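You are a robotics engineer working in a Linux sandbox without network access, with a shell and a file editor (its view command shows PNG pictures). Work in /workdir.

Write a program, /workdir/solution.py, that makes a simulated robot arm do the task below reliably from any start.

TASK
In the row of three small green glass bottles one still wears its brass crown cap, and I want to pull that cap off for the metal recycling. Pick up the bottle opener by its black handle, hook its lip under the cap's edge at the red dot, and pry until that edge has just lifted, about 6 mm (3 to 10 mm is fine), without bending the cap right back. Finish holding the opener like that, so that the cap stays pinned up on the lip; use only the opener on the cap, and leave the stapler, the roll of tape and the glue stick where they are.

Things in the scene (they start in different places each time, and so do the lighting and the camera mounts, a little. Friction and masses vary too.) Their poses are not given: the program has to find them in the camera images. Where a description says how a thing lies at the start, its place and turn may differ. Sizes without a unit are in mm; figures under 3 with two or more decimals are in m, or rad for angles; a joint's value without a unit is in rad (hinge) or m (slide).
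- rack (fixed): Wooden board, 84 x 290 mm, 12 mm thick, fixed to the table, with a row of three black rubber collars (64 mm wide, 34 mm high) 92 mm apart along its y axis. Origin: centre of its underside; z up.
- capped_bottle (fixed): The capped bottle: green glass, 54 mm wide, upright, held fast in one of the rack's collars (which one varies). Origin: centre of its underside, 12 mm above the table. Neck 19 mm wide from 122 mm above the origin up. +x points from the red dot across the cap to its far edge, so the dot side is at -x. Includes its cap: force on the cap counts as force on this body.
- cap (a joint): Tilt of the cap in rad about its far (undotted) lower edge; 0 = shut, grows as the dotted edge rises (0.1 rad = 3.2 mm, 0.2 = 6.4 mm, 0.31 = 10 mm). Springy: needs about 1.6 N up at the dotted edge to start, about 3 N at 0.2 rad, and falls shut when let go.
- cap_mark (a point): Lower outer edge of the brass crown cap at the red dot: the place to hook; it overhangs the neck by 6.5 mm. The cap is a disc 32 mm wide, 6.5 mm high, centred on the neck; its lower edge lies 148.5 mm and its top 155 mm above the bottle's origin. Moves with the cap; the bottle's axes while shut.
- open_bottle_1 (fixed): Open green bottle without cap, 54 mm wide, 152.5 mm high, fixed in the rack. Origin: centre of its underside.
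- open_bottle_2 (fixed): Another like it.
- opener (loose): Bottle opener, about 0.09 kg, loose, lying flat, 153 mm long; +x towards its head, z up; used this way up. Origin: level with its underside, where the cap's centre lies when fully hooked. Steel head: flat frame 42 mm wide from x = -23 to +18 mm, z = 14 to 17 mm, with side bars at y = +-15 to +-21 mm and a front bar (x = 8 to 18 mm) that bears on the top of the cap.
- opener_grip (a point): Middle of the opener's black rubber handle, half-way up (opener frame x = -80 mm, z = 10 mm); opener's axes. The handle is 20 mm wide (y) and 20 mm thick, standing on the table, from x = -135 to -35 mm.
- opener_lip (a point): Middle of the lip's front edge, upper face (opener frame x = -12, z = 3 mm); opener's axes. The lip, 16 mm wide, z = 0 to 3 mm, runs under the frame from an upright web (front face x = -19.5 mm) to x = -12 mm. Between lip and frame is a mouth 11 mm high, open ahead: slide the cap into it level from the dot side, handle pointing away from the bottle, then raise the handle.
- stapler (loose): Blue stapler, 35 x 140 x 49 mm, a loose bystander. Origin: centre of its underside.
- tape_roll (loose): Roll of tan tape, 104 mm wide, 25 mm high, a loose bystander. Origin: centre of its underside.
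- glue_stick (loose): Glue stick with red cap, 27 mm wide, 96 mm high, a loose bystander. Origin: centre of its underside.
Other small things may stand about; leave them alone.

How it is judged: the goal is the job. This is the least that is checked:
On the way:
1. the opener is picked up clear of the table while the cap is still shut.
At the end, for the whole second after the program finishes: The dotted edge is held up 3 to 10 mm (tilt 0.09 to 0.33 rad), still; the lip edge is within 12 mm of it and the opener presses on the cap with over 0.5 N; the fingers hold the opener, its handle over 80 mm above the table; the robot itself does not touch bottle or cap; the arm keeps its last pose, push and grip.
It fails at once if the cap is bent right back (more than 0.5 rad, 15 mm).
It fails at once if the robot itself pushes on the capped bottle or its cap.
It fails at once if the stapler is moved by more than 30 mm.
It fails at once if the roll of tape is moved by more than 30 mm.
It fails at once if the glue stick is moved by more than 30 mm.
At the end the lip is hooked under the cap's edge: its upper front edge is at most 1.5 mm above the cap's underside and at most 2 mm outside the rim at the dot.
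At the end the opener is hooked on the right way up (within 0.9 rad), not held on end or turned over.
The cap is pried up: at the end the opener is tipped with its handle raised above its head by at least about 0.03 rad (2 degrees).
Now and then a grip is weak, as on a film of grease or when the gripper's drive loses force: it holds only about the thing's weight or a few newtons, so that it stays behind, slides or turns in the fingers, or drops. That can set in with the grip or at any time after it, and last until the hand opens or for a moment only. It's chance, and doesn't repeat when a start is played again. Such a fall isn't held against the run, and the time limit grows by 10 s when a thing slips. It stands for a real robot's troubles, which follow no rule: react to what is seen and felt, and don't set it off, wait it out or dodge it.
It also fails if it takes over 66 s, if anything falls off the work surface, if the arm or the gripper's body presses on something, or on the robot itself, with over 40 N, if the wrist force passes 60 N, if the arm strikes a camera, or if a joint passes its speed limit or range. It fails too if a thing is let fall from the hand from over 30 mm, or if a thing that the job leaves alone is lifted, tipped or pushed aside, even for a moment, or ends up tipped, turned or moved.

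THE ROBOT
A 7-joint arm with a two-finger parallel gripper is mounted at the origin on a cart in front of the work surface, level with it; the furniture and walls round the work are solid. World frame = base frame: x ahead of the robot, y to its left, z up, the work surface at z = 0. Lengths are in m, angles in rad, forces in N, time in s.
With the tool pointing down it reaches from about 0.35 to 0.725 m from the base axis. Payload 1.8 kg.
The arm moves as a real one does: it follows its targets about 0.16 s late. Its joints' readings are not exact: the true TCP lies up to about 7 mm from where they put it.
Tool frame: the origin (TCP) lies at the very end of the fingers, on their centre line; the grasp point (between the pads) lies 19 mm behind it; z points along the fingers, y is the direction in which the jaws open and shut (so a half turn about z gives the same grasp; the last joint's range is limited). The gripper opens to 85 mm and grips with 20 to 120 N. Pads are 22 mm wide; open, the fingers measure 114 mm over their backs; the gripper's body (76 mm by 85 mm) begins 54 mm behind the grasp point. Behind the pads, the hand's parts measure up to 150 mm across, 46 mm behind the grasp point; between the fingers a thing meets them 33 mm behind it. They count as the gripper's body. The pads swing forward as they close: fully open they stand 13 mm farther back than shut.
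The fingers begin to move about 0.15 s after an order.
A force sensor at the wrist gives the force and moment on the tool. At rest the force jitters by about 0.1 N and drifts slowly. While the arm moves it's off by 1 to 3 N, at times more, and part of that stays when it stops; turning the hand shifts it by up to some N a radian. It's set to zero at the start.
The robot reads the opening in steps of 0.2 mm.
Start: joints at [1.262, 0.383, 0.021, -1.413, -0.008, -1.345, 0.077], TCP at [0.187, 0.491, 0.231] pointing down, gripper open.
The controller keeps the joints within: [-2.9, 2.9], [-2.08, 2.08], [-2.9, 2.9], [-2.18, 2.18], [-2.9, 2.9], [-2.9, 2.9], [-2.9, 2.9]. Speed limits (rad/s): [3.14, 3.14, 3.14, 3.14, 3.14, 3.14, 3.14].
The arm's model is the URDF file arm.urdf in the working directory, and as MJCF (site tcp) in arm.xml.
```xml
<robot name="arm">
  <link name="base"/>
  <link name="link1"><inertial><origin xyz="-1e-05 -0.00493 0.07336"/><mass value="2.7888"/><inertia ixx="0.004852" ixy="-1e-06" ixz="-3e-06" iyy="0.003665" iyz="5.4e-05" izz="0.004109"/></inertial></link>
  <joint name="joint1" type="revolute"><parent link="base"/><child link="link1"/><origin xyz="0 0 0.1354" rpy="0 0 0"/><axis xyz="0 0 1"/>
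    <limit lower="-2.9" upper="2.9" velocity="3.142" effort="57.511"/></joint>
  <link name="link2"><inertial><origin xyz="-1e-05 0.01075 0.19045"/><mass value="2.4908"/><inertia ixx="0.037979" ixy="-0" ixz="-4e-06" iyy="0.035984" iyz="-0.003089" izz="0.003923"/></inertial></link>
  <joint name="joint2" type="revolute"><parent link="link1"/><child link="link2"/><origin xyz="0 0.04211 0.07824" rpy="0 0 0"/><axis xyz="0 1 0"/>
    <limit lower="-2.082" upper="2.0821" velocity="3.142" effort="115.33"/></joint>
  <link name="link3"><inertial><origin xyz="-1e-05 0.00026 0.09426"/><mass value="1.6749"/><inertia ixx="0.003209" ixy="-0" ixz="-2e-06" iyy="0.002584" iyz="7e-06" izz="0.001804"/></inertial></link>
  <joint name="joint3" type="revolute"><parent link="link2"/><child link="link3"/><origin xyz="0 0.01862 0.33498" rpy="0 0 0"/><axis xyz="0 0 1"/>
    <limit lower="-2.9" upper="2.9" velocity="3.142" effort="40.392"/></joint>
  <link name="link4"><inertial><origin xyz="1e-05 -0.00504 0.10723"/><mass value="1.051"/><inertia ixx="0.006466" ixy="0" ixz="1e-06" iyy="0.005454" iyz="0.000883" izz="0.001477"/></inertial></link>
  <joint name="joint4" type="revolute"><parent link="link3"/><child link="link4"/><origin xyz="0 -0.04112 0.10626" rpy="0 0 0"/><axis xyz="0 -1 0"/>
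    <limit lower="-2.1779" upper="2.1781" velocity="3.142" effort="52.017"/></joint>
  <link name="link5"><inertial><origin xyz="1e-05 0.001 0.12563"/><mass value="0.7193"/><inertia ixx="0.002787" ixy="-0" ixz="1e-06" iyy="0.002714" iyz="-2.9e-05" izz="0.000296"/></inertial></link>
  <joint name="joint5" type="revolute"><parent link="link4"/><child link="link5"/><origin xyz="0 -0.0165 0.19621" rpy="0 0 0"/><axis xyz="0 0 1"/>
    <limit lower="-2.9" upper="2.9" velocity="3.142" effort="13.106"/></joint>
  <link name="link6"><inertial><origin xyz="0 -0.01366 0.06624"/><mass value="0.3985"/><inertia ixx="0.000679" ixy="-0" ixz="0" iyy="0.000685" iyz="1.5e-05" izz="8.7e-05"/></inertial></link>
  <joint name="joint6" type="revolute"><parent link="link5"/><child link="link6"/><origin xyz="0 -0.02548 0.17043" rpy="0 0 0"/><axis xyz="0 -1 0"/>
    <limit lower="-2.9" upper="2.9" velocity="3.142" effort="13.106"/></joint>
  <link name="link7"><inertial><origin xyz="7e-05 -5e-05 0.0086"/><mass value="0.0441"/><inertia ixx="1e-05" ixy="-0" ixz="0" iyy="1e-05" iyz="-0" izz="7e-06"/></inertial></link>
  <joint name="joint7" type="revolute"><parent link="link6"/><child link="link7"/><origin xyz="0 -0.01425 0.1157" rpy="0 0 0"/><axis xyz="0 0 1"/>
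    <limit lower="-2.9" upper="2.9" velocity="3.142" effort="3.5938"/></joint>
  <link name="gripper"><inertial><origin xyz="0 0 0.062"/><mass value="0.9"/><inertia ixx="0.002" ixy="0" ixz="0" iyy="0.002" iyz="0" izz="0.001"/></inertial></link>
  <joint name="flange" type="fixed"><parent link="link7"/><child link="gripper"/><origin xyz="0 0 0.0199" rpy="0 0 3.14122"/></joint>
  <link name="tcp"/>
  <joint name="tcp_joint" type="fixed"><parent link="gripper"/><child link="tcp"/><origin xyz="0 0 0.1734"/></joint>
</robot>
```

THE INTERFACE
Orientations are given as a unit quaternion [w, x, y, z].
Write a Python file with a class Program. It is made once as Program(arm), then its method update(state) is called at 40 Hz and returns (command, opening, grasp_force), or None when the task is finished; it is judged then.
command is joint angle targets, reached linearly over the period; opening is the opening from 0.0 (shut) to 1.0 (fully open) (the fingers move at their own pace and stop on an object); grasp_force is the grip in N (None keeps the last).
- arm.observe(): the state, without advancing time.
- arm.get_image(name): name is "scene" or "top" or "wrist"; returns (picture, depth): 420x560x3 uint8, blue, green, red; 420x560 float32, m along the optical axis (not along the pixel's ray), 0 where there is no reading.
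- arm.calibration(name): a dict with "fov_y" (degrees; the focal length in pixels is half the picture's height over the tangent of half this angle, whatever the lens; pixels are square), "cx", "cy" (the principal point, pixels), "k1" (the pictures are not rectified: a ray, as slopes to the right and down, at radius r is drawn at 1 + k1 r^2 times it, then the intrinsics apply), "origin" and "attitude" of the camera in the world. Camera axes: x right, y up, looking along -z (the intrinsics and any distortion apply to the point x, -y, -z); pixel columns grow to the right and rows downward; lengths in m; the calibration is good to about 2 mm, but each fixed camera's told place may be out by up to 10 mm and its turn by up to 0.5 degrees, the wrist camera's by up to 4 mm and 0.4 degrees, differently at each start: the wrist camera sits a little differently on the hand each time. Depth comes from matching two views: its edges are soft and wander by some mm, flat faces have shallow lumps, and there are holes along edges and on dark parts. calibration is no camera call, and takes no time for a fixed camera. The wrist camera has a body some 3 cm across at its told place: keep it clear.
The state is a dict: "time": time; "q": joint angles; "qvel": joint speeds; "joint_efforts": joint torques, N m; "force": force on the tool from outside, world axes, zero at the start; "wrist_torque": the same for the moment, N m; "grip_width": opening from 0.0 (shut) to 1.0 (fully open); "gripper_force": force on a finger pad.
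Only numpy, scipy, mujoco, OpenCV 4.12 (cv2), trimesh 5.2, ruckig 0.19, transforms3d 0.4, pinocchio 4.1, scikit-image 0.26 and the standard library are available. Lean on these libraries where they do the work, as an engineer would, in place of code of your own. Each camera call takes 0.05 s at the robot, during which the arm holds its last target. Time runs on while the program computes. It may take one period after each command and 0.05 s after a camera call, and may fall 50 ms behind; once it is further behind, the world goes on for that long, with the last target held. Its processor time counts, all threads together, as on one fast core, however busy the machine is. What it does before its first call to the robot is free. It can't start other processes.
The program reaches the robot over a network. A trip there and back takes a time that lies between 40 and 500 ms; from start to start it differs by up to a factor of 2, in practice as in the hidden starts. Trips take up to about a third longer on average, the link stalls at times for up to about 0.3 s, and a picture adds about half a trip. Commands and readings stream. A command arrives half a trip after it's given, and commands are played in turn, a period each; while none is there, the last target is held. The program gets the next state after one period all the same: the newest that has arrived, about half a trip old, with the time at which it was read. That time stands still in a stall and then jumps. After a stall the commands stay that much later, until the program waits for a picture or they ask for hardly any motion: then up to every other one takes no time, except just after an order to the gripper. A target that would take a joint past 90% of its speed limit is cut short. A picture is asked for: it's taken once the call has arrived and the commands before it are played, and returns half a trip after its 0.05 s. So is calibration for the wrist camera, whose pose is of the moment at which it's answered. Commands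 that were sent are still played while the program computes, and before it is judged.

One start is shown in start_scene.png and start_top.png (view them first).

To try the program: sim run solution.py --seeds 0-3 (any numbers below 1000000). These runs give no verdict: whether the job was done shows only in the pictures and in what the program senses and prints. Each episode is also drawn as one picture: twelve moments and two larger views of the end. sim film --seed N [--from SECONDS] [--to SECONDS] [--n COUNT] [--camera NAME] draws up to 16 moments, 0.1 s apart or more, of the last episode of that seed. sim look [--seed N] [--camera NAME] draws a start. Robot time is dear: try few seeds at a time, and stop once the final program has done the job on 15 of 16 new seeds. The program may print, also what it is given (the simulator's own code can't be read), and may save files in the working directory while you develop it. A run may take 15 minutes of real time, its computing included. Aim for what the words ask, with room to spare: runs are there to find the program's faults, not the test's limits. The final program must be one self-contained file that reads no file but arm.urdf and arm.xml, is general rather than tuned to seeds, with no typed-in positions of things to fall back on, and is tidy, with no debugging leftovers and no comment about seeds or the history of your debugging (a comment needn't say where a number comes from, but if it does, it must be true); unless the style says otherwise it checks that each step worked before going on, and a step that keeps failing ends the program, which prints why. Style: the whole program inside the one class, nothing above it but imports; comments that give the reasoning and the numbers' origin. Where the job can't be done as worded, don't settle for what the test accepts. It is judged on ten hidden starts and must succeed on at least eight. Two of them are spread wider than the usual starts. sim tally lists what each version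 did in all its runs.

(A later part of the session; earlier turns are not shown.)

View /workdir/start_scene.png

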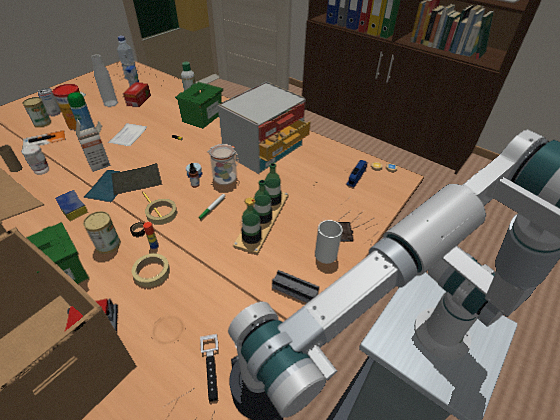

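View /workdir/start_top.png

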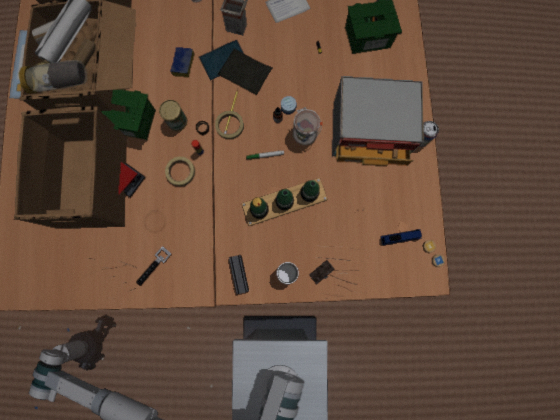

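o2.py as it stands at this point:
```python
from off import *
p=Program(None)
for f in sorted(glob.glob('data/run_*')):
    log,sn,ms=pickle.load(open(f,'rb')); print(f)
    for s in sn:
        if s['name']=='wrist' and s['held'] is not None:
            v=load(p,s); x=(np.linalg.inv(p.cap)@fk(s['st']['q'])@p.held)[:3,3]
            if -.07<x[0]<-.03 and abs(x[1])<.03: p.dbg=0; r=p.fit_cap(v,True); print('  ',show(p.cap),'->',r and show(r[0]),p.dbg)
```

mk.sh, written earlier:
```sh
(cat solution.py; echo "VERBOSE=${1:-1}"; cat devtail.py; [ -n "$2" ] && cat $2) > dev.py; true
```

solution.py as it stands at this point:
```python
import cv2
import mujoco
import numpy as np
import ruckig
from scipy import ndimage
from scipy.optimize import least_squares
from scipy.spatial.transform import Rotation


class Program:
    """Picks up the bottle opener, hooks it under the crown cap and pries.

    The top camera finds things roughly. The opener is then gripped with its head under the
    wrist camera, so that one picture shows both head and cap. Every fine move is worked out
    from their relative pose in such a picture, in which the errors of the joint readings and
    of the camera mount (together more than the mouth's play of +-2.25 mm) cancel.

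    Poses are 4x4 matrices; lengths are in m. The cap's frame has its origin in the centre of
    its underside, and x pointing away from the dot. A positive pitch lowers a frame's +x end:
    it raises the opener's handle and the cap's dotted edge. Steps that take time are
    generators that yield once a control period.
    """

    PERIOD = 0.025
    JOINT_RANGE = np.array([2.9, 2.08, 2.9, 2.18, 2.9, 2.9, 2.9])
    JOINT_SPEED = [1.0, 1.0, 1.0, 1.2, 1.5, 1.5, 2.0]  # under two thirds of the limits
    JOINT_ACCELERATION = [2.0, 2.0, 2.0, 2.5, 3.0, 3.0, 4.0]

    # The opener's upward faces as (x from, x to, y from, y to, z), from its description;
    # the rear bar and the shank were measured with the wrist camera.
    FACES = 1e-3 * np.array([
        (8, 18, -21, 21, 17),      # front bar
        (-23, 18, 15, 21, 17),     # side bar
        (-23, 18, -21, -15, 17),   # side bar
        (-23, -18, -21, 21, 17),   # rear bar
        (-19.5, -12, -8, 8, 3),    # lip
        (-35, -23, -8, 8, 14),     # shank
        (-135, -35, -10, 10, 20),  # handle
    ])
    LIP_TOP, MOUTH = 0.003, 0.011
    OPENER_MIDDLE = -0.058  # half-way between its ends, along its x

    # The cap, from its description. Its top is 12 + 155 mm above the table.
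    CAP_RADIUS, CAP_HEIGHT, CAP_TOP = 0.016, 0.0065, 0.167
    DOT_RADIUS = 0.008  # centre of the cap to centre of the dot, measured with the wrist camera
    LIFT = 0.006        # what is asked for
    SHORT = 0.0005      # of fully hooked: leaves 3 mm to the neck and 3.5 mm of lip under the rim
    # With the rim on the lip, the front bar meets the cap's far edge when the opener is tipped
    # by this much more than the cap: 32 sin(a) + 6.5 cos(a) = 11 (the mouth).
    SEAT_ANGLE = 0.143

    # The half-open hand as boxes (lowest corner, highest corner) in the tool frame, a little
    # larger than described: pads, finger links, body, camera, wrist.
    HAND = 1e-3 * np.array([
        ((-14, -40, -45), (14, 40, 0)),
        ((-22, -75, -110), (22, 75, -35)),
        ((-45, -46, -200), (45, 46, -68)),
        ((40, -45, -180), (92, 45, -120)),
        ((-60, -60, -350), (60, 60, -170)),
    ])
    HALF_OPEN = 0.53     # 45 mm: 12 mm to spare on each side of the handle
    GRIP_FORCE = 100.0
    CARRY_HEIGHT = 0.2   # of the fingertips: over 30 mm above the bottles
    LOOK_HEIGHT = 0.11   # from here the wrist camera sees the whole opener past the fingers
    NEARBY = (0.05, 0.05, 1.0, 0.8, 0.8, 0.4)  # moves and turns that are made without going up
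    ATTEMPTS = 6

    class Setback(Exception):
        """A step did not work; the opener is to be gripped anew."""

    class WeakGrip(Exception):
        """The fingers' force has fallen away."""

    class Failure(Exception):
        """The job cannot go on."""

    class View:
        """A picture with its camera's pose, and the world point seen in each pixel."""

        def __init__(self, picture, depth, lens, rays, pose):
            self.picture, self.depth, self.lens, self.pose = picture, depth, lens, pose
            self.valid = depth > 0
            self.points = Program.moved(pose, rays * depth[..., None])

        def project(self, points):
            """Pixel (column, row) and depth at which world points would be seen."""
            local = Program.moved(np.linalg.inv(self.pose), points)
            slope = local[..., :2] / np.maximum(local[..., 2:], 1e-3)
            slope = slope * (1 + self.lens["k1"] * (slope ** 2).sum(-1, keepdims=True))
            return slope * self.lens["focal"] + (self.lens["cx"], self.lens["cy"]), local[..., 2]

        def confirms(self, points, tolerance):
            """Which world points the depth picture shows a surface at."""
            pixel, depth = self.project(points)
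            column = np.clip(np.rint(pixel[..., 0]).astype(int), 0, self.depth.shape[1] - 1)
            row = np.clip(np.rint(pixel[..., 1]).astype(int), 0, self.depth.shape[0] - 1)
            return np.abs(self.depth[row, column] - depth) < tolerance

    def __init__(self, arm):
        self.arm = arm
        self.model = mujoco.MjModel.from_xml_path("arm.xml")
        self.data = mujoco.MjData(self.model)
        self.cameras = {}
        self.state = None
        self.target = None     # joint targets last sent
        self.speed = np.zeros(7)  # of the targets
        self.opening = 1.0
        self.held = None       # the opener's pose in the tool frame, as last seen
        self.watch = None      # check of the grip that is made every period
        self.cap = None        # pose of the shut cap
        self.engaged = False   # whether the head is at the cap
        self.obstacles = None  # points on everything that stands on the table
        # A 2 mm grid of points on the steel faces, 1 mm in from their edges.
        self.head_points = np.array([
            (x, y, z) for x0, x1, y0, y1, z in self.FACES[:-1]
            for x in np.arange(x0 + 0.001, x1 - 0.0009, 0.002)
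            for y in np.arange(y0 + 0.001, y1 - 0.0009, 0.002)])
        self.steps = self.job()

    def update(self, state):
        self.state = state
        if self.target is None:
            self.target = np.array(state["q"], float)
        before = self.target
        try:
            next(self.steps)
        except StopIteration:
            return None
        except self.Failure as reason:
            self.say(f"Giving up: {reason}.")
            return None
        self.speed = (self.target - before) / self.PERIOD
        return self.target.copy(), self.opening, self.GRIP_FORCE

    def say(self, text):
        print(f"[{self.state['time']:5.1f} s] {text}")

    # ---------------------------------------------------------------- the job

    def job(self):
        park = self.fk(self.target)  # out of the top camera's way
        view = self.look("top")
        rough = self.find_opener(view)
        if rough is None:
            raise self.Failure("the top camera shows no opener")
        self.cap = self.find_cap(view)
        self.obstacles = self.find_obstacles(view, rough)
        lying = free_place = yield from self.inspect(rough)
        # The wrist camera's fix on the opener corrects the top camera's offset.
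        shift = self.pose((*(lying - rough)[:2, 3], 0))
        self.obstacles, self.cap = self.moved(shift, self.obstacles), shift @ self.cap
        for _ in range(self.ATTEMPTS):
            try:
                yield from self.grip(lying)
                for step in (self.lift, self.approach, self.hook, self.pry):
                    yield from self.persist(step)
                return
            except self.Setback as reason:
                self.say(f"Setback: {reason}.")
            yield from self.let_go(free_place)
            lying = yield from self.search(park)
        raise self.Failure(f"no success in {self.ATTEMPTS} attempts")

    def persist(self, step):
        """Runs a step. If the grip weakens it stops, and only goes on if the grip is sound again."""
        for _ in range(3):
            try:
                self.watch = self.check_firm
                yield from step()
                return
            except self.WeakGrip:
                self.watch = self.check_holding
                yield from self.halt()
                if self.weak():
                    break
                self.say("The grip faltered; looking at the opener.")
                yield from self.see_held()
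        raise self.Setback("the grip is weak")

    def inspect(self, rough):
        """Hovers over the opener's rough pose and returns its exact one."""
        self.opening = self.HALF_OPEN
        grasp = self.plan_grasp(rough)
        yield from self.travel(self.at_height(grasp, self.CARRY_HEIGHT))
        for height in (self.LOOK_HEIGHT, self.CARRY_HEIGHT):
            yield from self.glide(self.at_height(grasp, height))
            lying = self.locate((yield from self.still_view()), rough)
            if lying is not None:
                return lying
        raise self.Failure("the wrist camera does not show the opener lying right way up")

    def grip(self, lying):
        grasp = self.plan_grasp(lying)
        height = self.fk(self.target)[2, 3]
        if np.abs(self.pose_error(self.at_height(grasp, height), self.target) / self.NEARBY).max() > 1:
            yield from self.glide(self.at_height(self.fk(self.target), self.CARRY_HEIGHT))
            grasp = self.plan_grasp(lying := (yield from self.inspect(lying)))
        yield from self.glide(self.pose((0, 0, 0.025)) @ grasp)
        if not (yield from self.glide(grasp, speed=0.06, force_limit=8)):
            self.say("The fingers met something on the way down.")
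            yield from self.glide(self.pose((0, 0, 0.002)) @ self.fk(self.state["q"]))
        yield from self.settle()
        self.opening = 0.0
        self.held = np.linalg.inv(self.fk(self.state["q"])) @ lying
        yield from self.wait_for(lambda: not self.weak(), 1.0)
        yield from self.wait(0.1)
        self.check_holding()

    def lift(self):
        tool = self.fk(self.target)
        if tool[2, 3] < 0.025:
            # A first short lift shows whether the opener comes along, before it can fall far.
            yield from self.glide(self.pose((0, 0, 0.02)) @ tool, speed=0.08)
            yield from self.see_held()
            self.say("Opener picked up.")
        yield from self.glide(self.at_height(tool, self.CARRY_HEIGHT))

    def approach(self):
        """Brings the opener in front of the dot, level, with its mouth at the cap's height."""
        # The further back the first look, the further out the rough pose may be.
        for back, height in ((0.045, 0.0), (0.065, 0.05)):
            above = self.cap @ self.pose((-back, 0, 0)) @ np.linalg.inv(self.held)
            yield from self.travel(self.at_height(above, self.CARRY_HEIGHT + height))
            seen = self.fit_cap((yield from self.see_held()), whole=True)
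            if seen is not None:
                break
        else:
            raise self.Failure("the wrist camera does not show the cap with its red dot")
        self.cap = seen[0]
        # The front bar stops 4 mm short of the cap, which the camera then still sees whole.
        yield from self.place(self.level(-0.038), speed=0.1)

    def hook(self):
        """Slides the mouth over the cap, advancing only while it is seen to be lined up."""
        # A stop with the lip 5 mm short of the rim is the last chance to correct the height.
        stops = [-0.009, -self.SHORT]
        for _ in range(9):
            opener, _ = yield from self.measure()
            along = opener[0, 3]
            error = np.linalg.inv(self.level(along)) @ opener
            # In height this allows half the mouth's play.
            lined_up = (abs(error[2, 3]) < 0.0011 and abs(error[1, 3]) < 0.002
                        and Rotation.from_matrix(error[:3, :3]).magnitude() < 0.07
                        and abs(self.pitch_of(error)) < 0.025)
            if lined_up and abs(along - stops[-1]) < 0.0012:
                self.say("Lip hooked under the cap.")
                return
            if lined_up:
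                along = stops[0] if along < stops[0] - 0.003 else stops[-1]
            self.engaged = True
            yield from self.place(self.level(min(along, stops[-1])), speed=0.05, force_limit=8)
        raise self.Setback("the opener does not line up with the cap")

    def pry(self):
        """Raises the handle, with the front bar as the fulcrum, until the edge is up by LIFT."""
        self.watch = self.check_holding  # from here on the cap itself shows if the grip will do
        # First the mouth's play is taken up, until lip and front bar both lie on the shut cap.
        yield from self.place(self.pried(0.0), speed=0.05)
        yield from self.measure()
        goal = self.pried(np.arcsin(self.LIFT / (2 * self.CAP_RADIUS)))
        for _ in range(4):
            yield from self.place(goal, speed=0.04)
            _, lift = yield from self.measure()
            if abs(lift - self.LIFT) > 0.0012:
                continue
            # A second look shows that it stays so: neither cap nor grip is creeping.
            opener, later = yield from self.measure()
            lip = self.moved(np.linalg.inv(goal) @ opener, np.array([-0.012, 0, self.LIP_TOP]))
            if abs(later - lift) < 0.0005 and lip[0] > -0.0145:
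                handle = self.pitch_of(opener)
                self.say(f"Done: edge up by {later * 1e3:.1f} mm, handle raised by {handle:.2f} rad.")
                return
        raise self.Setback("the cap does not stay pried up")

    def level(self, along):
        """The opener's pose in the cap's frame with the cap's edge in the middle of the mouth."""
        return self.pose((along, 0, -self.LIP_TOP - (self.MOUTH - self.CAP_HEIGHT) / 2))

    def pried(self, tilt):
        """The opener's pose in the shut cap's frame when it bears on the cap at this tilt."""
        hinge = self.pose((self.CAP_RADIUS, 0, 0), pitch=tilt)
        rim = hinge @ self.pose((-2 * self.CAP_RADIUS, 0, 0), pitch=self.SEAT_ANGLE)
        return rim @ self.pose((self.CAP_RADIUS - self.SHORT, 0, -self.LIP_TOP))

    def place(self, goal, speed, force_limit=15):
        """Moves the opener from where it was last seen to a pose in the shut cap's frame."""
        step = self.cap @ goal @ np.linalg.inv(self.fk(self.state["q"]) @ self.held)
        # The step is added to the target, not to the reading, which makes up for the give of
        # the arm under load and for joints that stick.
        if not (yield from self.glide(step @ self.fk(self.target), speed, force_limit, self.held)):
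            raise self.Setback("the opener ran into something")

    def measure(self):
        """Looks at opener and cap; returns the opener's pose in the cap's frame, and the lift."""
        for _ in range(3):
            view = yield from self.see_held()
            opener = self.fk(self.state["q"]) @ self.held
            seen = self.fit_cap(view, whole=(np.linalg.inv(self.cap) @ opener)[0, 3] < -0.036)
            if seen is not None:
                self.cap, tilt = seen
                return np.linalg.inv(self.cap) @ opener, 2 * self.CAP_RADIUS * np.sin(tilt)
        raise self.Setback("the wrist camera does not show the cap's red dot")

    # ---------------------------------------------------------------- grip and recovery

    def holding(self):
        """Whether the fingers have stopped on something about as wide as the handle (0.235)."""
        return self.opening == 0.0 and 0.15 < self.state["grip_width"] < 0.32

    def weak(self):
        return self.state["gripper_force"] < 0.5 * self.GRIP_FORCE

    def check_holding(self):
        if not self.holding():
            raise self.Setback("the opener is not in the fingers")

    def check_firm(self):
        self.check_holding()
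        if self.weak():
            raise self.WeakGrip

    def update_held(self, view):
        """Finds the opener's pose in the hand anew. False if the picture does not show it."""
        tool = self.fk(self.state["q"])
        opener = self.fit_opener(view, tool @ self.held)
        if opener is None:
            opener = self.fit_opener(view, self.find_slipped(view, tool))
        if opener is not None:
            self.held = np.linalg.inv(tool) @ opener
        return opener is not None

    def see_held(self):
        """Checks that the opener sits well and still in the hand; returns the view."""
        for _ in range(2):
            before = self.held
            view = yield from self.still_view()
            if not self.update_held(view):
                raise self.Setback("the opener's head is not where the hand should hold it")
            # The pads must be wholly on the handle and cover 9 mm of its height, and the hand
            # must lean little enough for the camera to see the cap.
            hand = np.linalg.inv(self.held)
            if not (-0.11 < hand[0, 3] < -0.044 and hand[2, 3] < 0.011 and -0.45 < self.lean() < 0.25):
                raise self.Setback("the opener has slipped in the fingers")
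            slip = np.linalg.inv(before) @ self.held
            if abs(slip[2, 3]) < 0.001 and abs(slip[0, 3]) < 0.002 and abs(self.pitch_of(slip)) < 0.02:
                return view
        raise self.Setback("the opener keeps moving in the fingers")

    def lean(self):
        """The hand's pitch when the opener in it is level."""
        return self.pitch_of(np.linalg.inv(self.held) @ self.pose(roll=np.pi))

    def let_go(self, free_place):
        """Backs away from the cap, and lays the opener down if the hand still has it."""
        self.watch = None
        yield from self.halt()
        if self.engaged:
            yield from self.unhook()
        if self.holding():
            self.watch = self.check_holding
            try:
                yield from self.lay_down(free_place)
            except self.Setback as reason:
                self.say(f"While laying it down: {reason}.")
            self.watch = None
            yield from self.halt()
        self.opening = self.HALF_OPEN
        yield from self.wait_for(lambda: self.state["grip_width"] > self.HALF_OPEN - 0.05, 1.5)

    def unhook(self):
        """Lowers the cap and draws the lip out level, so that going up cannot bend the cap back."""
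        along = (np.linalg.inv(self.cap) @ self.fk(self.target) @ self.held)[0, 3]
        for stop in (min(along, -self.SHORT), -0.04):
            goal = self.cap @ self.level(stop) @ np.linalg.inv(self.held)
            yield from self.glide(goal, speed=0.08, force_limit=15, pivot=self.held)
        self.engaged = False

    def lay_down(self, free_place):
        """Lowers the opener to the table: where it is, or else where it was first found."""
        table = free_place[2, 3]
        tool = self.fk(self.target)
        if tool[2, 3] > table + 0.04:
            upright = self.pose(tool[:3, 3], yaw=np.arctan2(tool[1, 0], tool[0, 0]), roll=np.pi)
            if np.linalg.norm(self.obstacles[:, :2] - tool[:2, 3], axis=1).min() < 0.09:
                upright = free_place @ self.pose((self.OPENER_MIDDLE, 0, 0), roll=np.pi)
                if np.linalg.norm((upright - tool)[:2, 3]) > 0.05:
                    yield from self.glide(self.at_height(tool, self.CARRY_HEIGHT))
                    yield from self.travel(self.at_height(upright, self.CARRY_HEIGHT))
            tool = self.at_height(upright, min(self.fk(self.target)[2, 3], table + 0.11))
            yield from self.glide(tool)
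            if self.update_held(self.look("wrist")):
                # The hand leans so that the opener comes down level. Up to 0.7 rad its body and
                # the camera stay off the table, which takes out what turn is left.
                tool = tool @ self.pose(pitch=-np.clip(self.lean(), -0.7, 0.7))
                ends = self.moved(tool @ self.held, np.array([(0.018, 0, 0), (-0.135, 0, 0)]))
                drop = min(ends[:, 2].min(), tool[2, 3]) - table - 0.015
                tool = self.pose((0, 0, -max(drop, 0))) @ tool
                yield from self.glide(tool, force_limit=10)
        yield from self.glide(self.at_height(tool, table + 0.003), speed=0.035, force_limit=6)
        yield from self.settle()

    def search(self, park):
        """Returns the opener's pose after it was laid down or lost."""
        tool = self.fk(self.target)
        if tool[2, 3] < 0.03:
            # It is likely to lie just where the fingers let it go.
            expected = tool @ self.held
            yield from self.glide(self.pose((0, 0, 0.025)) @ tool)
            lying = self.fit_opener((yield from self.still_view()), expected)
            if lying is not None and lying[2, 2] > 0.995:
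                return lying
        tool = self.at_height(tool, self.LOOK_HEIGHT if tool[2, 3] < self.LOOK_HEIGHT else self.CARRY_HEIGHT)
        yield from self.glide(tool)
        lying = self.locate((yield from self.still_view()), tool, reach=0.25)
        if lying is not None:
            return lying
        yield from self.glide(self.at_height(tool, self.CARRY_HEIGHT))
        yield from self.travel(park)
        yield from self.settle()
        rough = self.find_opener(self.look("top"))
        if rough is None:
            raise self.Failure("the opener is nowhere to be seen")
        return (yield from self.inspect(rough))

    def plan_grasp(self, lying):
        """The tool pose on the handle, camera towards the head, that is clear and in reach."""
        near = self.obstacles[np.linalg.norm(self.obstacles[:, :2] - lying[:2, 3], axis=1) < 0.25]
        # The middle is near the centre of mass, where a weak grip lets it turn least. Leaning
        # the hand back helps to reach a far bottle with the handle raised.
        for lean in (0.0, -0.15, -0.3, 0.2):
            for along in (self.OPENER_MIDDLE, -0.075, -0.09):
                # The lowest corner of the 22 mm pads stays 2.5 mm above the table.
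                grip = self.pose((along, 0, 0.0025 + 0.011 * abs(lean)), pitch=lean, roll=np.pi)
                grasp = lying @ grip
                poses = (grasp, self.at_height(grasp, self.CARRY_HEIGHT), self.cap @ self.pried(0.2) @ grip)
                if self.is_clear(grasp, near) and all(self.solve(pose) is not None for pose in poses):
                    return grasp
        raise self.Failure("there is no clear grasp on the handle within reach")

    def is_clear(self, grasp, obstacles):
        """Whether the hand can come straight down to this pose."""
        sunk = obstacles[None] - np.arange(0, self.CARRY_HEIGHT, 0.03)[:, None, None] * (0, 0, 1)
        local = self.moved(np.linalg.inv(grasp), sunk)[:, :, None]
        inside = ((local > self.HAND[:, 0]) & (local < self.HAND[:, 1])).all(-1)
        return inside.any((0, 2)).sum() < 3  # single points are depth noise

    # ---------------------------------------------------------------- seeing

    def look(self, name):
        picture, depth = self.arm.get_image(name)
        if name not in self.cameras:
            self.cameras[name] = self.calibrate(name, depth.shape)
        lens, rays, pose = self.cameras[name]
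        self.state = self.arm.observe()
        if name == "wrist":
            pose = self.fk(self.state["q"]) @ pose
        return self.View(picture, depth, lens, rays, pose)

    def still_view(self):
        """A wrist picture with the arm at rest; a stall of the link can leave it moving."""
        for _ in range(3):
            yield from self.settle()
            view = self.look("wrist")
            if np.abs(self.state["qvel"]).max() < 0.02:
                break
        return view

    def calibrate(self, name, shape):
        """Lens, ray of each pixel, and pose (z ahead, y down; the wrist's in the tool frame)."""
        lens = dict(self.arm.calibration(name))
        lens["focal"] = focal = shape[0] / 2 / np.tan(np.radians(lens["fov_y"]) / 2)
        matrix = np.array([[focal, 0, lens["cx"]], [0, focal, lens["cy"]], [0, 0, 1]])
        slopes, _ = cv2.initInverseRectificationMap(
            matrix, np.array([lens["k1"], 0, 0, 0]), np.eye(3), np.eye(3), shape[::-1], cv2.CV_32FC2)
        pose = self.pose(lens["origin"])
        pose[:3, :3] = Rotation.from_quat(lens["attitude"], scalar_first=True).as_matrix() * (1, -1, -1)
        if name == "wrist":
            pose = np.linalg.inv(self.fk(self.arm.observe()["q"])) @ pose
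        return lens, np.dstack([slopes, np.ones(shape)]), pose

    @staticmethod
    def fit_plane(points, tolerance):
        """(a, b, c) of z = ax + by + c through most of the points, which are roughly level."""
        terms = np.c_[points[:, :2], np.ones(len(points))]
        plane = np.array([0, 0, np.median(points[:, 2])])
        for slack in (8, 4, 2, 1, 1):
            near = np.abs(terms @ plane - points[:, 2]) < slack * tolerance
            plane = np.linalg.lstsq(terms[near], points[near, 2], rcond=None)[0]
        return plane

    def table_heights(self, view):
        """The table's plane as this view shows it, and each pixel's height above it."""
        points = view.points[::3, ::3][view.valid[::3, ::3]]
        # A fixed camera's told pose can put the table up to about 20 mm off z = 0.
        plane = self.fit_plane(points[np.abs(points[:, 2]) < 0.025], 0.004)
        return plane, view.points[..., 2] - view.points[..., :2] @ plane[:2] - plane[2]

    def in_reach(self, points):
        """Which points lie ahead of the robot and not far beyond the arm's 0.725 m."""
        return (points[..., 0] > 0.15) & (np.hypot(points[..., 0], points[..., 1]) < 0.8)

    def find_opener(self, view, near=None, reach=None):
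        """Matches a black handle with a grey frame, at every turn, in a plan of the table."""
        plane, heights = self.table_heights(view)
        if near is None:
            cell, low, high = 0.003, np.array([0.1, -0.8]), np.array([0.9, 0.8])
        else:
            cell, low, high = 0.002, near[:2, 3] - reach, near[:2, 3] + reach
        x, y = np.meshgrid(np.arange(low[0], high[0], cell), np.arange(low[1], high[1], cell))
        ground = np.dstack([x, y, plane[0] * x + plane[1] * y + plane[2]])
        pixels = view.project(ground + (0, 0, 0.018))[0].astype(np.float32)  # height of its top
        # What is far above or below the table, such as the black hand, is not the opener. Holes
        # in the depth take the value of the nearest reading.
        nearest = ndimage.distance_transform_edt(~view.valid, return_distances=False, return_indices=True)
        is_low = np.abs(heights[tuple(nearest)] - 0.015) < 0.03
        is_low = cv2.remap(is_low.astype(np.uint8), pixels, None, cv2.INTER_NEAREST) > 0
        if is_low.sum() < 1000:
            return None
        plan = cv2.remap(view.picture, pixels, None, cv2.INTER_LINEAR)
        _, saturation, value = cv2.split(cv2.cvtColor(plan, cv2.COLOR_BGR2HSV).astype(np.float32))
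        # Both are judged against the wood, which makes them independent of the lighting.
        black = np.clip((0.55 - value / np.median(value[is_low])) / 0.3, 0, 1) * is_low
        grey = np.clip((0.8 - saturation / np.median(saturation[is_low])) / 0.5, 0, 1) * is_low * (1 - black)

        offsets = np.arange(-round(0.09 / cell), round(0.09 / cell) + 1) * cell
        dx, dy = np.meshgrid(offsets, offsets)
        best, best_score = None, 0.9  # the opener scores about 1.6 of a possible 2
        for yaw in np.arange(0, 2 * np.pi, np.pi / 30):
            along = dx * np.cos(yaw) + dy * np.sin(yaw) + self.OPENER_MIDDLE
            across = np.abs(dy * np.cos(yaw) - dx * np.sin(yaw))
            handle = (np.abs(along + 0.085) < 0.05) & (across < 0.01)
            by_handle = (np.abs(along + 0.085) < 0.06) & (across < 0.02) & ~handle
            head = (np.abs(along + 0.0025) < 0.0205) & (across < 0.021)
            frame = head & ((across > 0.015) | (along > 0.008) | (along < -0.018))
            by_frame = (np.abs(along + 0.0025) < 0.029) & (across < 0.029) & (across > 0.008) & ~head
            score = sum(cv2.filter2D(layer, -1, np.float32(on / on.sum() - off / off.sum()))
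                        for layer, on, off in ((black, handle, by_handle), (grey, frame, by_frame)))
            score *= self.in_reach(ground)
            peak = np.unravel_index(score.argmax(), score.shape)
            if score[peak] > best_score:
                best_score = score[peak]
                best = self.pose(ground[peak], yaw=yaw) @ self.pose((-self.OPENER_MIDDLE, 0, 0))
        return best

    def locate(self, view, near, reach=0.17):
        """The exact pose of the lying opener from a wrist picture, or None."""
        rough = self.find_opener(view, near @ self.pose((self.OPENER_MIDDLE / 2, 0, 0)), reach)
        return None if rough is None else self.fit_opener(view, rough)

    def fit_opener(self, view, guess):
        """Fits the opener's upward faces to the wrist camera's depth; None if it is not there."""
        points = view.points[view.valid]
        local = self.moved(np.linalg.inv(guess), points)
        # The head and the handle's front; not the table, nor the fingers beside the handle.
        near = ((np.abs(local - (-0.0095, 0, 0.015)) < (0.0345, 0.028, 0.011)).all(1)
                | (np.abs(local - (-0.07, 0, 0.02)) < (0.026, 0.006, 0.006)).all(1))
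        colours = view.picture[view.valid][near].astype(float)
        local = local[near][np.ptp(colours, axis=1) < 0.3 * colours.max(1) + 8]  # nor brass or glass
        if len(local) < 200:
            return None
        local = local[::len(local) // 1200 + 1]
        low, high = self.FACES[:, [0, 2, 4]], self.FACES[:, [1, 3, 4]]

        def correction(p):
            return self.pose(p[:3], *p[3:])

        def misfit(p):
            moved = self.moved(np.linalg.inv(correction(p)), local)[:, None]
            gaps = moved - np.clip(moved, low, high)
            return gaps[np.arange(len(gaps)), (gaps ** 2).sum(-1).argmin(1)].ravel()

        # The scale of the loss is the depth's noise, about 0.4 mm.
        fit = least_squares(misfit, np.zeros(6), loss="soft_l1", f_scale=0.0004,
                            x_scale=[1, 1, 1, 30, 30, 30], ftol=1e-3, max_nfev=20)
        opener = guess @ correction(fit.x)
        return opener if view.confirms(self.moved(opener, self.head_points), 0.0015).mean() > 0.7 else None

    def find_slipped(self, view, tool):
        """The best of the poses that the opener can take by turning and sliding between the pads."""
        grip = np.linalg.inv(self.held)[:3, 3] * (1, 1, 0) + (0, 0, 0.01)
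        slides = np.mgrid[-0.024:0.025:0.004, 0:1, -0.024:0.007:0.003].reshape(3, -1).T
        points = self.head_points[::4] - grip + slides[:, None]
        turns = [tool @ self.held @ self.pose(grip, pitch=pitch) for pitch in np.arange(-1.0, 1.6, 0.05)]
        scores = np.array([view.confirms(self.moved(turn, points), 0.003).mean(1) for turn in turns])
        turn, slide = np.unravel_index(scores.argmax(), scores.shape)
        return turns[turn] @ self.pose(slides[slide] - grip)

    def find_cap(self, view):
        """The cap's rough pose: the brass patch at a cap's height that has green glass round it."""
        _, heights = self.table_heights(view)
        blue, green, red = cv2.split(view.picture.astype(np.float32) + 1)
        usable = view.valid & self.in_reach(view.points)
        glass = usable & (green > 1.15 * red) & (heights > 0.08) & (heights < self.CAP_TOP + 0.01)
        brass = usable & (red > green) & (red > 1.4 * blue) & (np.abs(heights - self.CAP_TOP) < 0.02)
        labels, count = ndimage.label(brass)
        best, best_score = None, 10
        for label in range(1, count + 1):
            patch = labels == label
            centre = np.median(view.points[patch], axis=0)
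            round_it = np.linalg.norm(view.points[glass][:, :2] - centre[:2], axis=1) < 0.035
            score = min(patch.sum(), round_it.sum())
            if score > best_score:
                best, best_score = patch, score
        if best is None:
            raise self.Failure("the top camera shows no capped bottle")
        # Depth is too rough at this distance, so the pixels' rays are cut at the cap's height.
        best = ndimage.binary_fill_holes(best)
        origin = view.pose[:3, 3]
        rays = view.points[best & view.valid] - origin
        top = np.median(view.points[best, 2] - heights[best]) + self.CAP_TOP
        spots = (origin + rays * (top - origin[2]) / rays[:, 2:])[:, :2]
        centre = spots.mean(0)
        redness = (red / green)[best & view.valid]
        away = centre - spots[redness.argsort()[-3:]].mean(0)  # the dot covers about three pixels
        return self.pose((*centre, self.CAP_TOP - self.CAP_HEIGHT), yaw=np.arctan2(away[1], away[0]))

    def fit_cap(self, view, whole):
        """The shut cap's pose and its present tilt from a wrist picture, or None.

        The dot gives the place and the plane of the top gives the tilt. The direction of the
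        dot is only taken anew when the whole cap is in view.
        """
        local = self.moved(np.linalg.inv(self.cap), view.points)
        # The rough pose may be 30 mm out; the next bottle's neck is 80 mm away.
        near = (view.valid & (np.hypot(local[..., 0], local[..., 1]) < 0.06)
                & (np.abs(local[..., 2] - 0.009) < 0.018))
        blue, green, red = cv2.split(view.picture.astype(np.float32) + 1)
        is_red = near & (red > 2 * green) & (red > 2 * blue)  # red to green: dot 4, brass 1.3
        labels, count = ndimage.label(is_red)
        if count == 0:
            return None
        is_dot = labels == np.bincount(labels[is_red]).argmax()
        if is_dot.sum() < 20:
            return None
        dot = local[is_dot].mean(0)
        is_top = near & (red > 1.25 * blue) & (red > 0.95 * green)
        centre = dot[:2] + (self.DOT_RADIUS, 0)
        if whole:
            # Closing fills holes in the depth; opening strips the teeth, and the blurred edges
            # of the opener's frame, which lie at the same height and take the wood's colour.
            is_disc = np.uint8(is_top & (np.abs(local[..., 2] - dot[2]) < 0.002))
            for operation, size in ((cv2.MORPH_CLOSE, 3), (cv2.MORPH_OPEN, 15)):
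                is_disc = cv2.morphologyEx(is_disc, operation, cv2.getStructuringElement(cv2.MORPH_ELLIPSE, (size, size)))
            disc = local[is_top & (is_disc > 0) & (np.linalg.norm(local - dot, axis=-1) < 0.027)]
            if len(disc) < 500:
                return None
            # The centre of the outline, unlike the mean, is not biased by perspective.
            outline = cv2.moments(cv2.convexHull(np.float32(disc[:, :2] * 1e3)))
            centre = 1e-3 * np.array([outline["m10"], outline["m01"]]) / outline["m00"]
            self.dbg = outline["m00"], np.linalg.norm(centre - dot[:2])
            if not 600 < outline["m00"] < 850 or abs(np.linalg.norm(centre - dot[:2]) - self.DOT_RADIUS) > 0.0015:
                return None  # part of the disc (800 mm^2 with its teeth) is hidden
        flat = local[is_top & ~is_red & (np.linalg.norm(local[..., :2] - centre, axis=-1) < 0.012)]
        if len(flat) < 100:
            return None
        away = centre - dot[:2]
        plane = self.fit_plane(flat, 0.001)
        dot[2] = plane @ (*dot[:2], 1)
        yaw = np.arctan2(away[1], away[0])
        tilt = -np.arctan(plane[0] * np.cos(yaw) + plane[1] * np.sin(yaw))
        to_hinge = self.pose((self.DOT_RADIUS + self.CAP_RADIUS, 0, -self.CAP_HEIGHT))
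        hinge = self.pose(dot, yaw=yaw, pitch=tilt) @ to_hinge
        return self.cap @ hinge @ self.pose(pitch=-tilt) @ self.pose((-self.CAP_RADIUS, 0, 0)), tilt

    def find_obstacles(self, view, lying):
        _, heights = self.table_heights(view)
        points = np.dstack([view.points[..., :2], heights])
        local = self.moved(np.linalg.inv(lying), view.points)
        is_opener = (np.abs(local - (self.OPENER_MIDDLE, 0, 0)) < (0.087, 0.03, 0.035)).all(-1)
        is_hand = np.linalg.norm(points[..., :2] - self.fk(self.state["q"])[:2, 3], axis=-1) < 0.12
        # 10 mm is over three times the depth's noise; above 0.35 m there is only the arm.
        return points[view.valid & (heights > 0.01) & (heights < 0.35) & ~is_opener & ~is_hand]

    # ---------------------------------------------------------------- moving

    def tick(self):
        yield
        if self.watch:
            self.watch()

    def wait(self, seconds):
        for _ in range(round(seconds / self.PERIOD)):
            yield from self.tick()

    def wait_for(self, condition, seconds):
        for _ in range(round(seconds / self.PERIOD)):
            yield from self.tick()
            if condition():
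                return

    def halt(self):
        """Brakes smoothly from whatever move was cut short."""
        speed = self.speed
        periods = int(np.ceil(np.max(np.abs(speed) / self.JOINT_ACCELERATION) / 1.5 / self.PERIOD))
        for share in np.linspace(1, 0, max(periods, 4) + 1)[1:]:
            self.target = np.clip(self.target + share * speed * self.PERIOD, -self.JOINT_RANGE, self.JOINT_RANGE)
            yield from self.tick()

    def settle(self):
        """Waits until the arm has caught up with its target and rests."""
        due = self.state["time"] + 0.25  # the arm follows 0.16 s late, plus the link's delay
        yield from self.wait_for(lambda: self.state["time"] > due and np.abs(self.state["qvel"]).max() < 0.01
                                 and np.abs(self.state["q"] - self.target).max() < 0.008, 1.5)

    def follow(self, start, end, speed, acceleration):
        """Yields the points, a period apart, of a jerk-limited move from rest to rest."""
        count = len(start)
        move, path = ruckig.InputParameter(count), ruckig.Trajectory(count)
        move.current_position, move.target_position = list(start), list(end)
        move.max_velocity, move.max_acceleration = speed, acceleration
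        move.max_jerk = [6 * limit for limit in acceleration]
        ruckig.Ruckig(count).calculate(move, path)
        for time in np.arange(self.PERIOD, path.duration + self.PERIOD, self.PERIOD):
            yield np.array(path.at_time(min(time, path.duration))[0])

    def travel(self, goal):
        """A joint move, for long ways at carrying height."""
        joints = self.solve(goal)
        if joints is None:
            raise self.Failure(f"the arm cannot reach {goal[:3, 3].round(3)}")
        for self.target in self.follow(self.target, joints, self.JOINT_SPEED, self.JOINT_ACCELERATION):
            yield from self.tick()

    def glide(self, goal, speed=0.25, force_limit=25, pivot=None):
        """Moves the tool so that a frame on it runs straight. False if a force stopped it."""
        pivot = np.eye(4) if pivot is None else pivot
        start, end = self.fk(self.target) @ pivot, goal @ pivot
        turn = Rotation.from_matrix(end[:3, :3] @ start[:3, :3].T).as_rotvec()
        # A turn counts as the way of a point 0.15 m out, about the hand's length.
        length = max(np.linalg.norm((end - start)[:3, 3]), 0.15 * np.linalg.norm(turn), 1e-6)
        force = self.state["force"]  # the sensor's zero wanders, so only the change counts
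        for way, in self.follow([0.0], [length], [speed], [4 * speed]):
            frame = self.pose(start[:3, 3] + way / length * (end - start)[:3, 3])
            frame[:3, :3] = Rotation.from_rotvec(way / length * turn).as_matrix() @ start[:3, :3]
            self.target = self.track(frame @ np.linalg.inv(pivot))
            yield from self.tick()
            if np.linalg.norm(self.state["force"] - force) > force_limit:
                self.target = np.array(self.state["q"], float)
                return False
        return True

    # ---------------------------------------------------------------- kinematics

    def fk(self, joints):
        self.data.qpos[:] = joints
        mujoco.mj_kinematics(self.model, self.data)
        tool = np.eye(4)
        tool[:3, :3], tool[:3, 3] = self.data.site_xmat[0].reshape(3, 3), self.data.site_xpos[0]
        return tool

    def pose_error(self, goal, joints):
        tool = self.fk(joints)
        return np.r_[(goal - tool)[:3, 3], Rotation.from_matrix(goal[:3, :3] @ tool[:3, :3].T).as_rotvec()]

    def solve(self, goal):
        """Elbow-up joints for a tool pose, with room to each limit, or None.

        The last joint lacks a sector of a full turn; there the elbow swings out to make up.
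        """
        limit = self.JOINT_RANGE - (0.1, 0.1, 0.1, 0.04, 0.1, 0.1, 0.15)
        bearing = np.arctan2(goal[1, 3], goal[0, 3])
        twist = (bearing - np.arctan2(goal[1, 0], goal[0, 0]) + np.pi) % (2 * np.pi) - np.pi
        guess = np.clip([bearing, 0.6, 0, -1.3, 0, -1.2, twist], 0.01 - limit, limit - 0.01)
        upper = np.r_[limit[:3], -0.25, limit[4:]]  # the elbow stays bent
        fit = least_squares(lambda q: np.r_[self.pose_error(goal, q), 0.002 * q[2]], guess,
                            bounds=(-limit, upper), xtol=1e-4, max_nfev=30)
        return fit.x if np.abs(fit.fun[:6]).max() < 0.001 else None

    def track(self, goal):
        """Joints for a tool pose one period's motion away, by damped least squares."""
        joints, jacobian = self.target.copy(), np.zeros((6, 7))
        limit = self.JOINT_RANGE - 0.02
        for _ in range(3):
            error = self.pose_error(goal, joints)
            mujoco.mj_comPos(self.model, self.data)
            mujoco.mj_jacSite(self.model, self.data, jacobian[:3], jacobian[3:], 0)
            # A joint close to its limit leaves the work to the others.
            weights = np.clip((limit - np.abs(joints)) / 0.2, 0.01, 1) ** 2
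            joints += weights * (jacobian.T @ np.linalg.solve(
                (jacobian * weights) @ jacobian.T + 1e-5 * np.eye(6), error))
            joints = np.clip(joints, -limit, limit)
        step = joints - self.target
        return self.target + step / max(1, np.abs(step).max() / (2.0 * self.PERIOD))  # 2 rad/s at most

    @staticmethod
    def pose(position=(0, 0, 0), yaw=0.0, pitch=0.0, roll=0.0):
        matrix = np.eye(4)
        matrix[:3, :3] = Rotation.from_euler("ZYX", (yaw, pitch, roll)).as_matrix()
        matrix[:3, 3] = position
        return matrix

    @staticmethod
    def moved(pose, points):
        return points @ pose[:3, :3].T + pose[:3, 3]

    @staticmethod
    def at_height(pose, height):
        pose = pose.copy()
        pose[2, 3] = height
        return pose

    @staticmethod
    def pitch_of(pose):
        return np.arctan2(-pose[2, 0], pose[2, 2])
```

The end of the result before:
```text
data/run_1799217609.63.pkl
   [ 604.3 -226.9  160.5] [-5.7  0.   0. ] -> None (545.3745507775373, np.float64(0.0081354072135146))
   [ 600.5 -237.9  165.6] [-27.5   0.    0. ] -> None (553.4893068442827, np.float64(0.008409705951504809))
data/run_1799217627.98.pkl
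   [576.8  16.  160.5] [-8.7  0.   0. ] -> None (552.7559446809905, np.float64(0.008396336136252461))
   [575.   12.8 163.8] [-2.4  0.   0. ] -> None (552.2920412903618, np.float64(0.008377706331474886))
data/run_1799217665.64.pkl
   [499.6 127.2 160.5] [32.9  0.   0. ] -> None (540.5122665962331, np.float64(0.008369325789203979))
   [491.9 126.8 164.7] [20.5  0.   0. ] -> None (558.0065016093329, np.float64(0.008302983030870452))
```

```bash
cd /workdir; python - <<'E'
s=open('solution.py').read()
s=s.replace('600 < outline["m00"] < 850','480 < outline["m00"] < 680').replace('# part of the disc (800 mm^2 with its teeth) is hidden','# part of the flat top (550 mm^2 without the teeth) is hidden').replace('DOT_RADIUS = 0.008 ','DOT_RADIUS = 0.0083 ')
open('solution.py','w').write(s)
E
python o2.py
cat > exp_force.py <<'E'
B2=Program
class Program(B2):
    def avg(s):
        F=[]
        for i in range(16):
            yield from s.tick(); F.append(np.r_[s.state['force'],s.state['wrist_torque']])
        return np.mean(F,0)
    def pry(s):
        yield from super().pry()
        R=s.cap[:3,:3]
        for dz in (0,.5,.5,.5,.5,.5,-.5,-.5,-.5,-.5,-.5,-.5):
            yield from s.glide(s.pose((0,0,dz*1e-3))@s.fk(s.target),.02)
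            o,l=yield from s.measure(); F=yield from s.avg()
            print(f'dz {dz} cmd z {s.fk(s.target)[2,3]*1e3:.2f} enc {s.fk(s.state["q"])[2,3]*1e3:.2f} lift {l*1e3:.2f} delta {s.pitch_of(o)-np.arcsin(l/.032):.3f} opz {o[2,3]*1e3:.2f} opx {o[0,3]*1e3:.2f} lean {s.lean():.4f}',F[:3]@R,F[3:]@R)
        T=s.fk(s.target)
        yield from s.unhook(); yield from s.settle(); F=yield from s.avg(); print('level free',F[:3]@R,F[3:]@R)
        yield from s.glide(s.cap@s.pose((-.05,0,0))@np.linalg.inv(s.cap)@T,.1); yield from s.settle()
        for i in range(3):
            F=yield from s.avg(); print('tilted free',F[:3]@R,F[3:]@R)
E
sh mk.sh 0 exp_force.py; sim run dev.py --seeds 0,3
```

```text
data/run_1799217609.63.pkl
   [ 604.3 -226.9  160.5] [-5.7  0.   0. ] -> [ 600.8 -238.1  165.7] [-28.   0.   0.] (545.3745507775373, np.float64(0.0081354072135146))
   [ 600.5 -237.9  165.6] [-27.5   0.    0. ] -> [ 600.6 -237.   165.8] [-28.2   0.    0. ] (553.4893068442827, np.float64(0.008409705951504809))
data/run_1799217627.98.pkl
   [576.8  16.  160.5] [-8.7  0.   0. ] -> [575.3  12.6 163.9] [-3.2  0.   0. ] (552.7559446809905, np.float64(0.008396336136252461))
   [575.   12.8 163.8] [-2.4  0.   0. ] -> [575.8  12.5 164. ] [-4.6  0.   0. ] (552.2920412903618, np.float64(0.008377706331474886))
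data/run_1799217665.64.pkl
   [499.6 127.2 160.5] [32.9  0.   0. ] -> [492.2 126.9 164.8] [20.6  0.   0. ] (540.5122665962331, np.float64(0.008369325789203979))
   [491.9 126.8 164.7] [20.5  0.   0. ] -> [492.2 128.2 164.7] [23.2  0.   0. ] (558.0065016093329, np.float64(0.008302983030870452))
seed 0: stopped at 15.88 s: joint 7 passed its speed limit (15.88 s, 0.88 s of it while the program computed)
  peaks (forces smoothed over 0.04 s; joint_speed as a share of its limit): {'wrist_N': 5.32, 'joint_speed': 1.37}
  printed:
    [  7.1 s] Opener picked up.
    [ 14.9 s] Lip hooked under the cap.
seed 3: stopped at 18.27 s: joint 7 passed its speed limit (18.27 s, 0.97 s of it while the program computed)
  peaks (forces smoothed over 0.04 s; joint_speed as a share of its limit): {'wrist_N': 3.99, 'joint_speed': 1.7}
  printed:
    [  7.8 s] Opener picked up.
    [ 15.0 s] Lip hooked under the cap.
seed 0 drawn, picture: /workdir/pics/film_11_0.png
seed 3 drawn, picture: /workdir/pics/film_11_3.png
2 run
```

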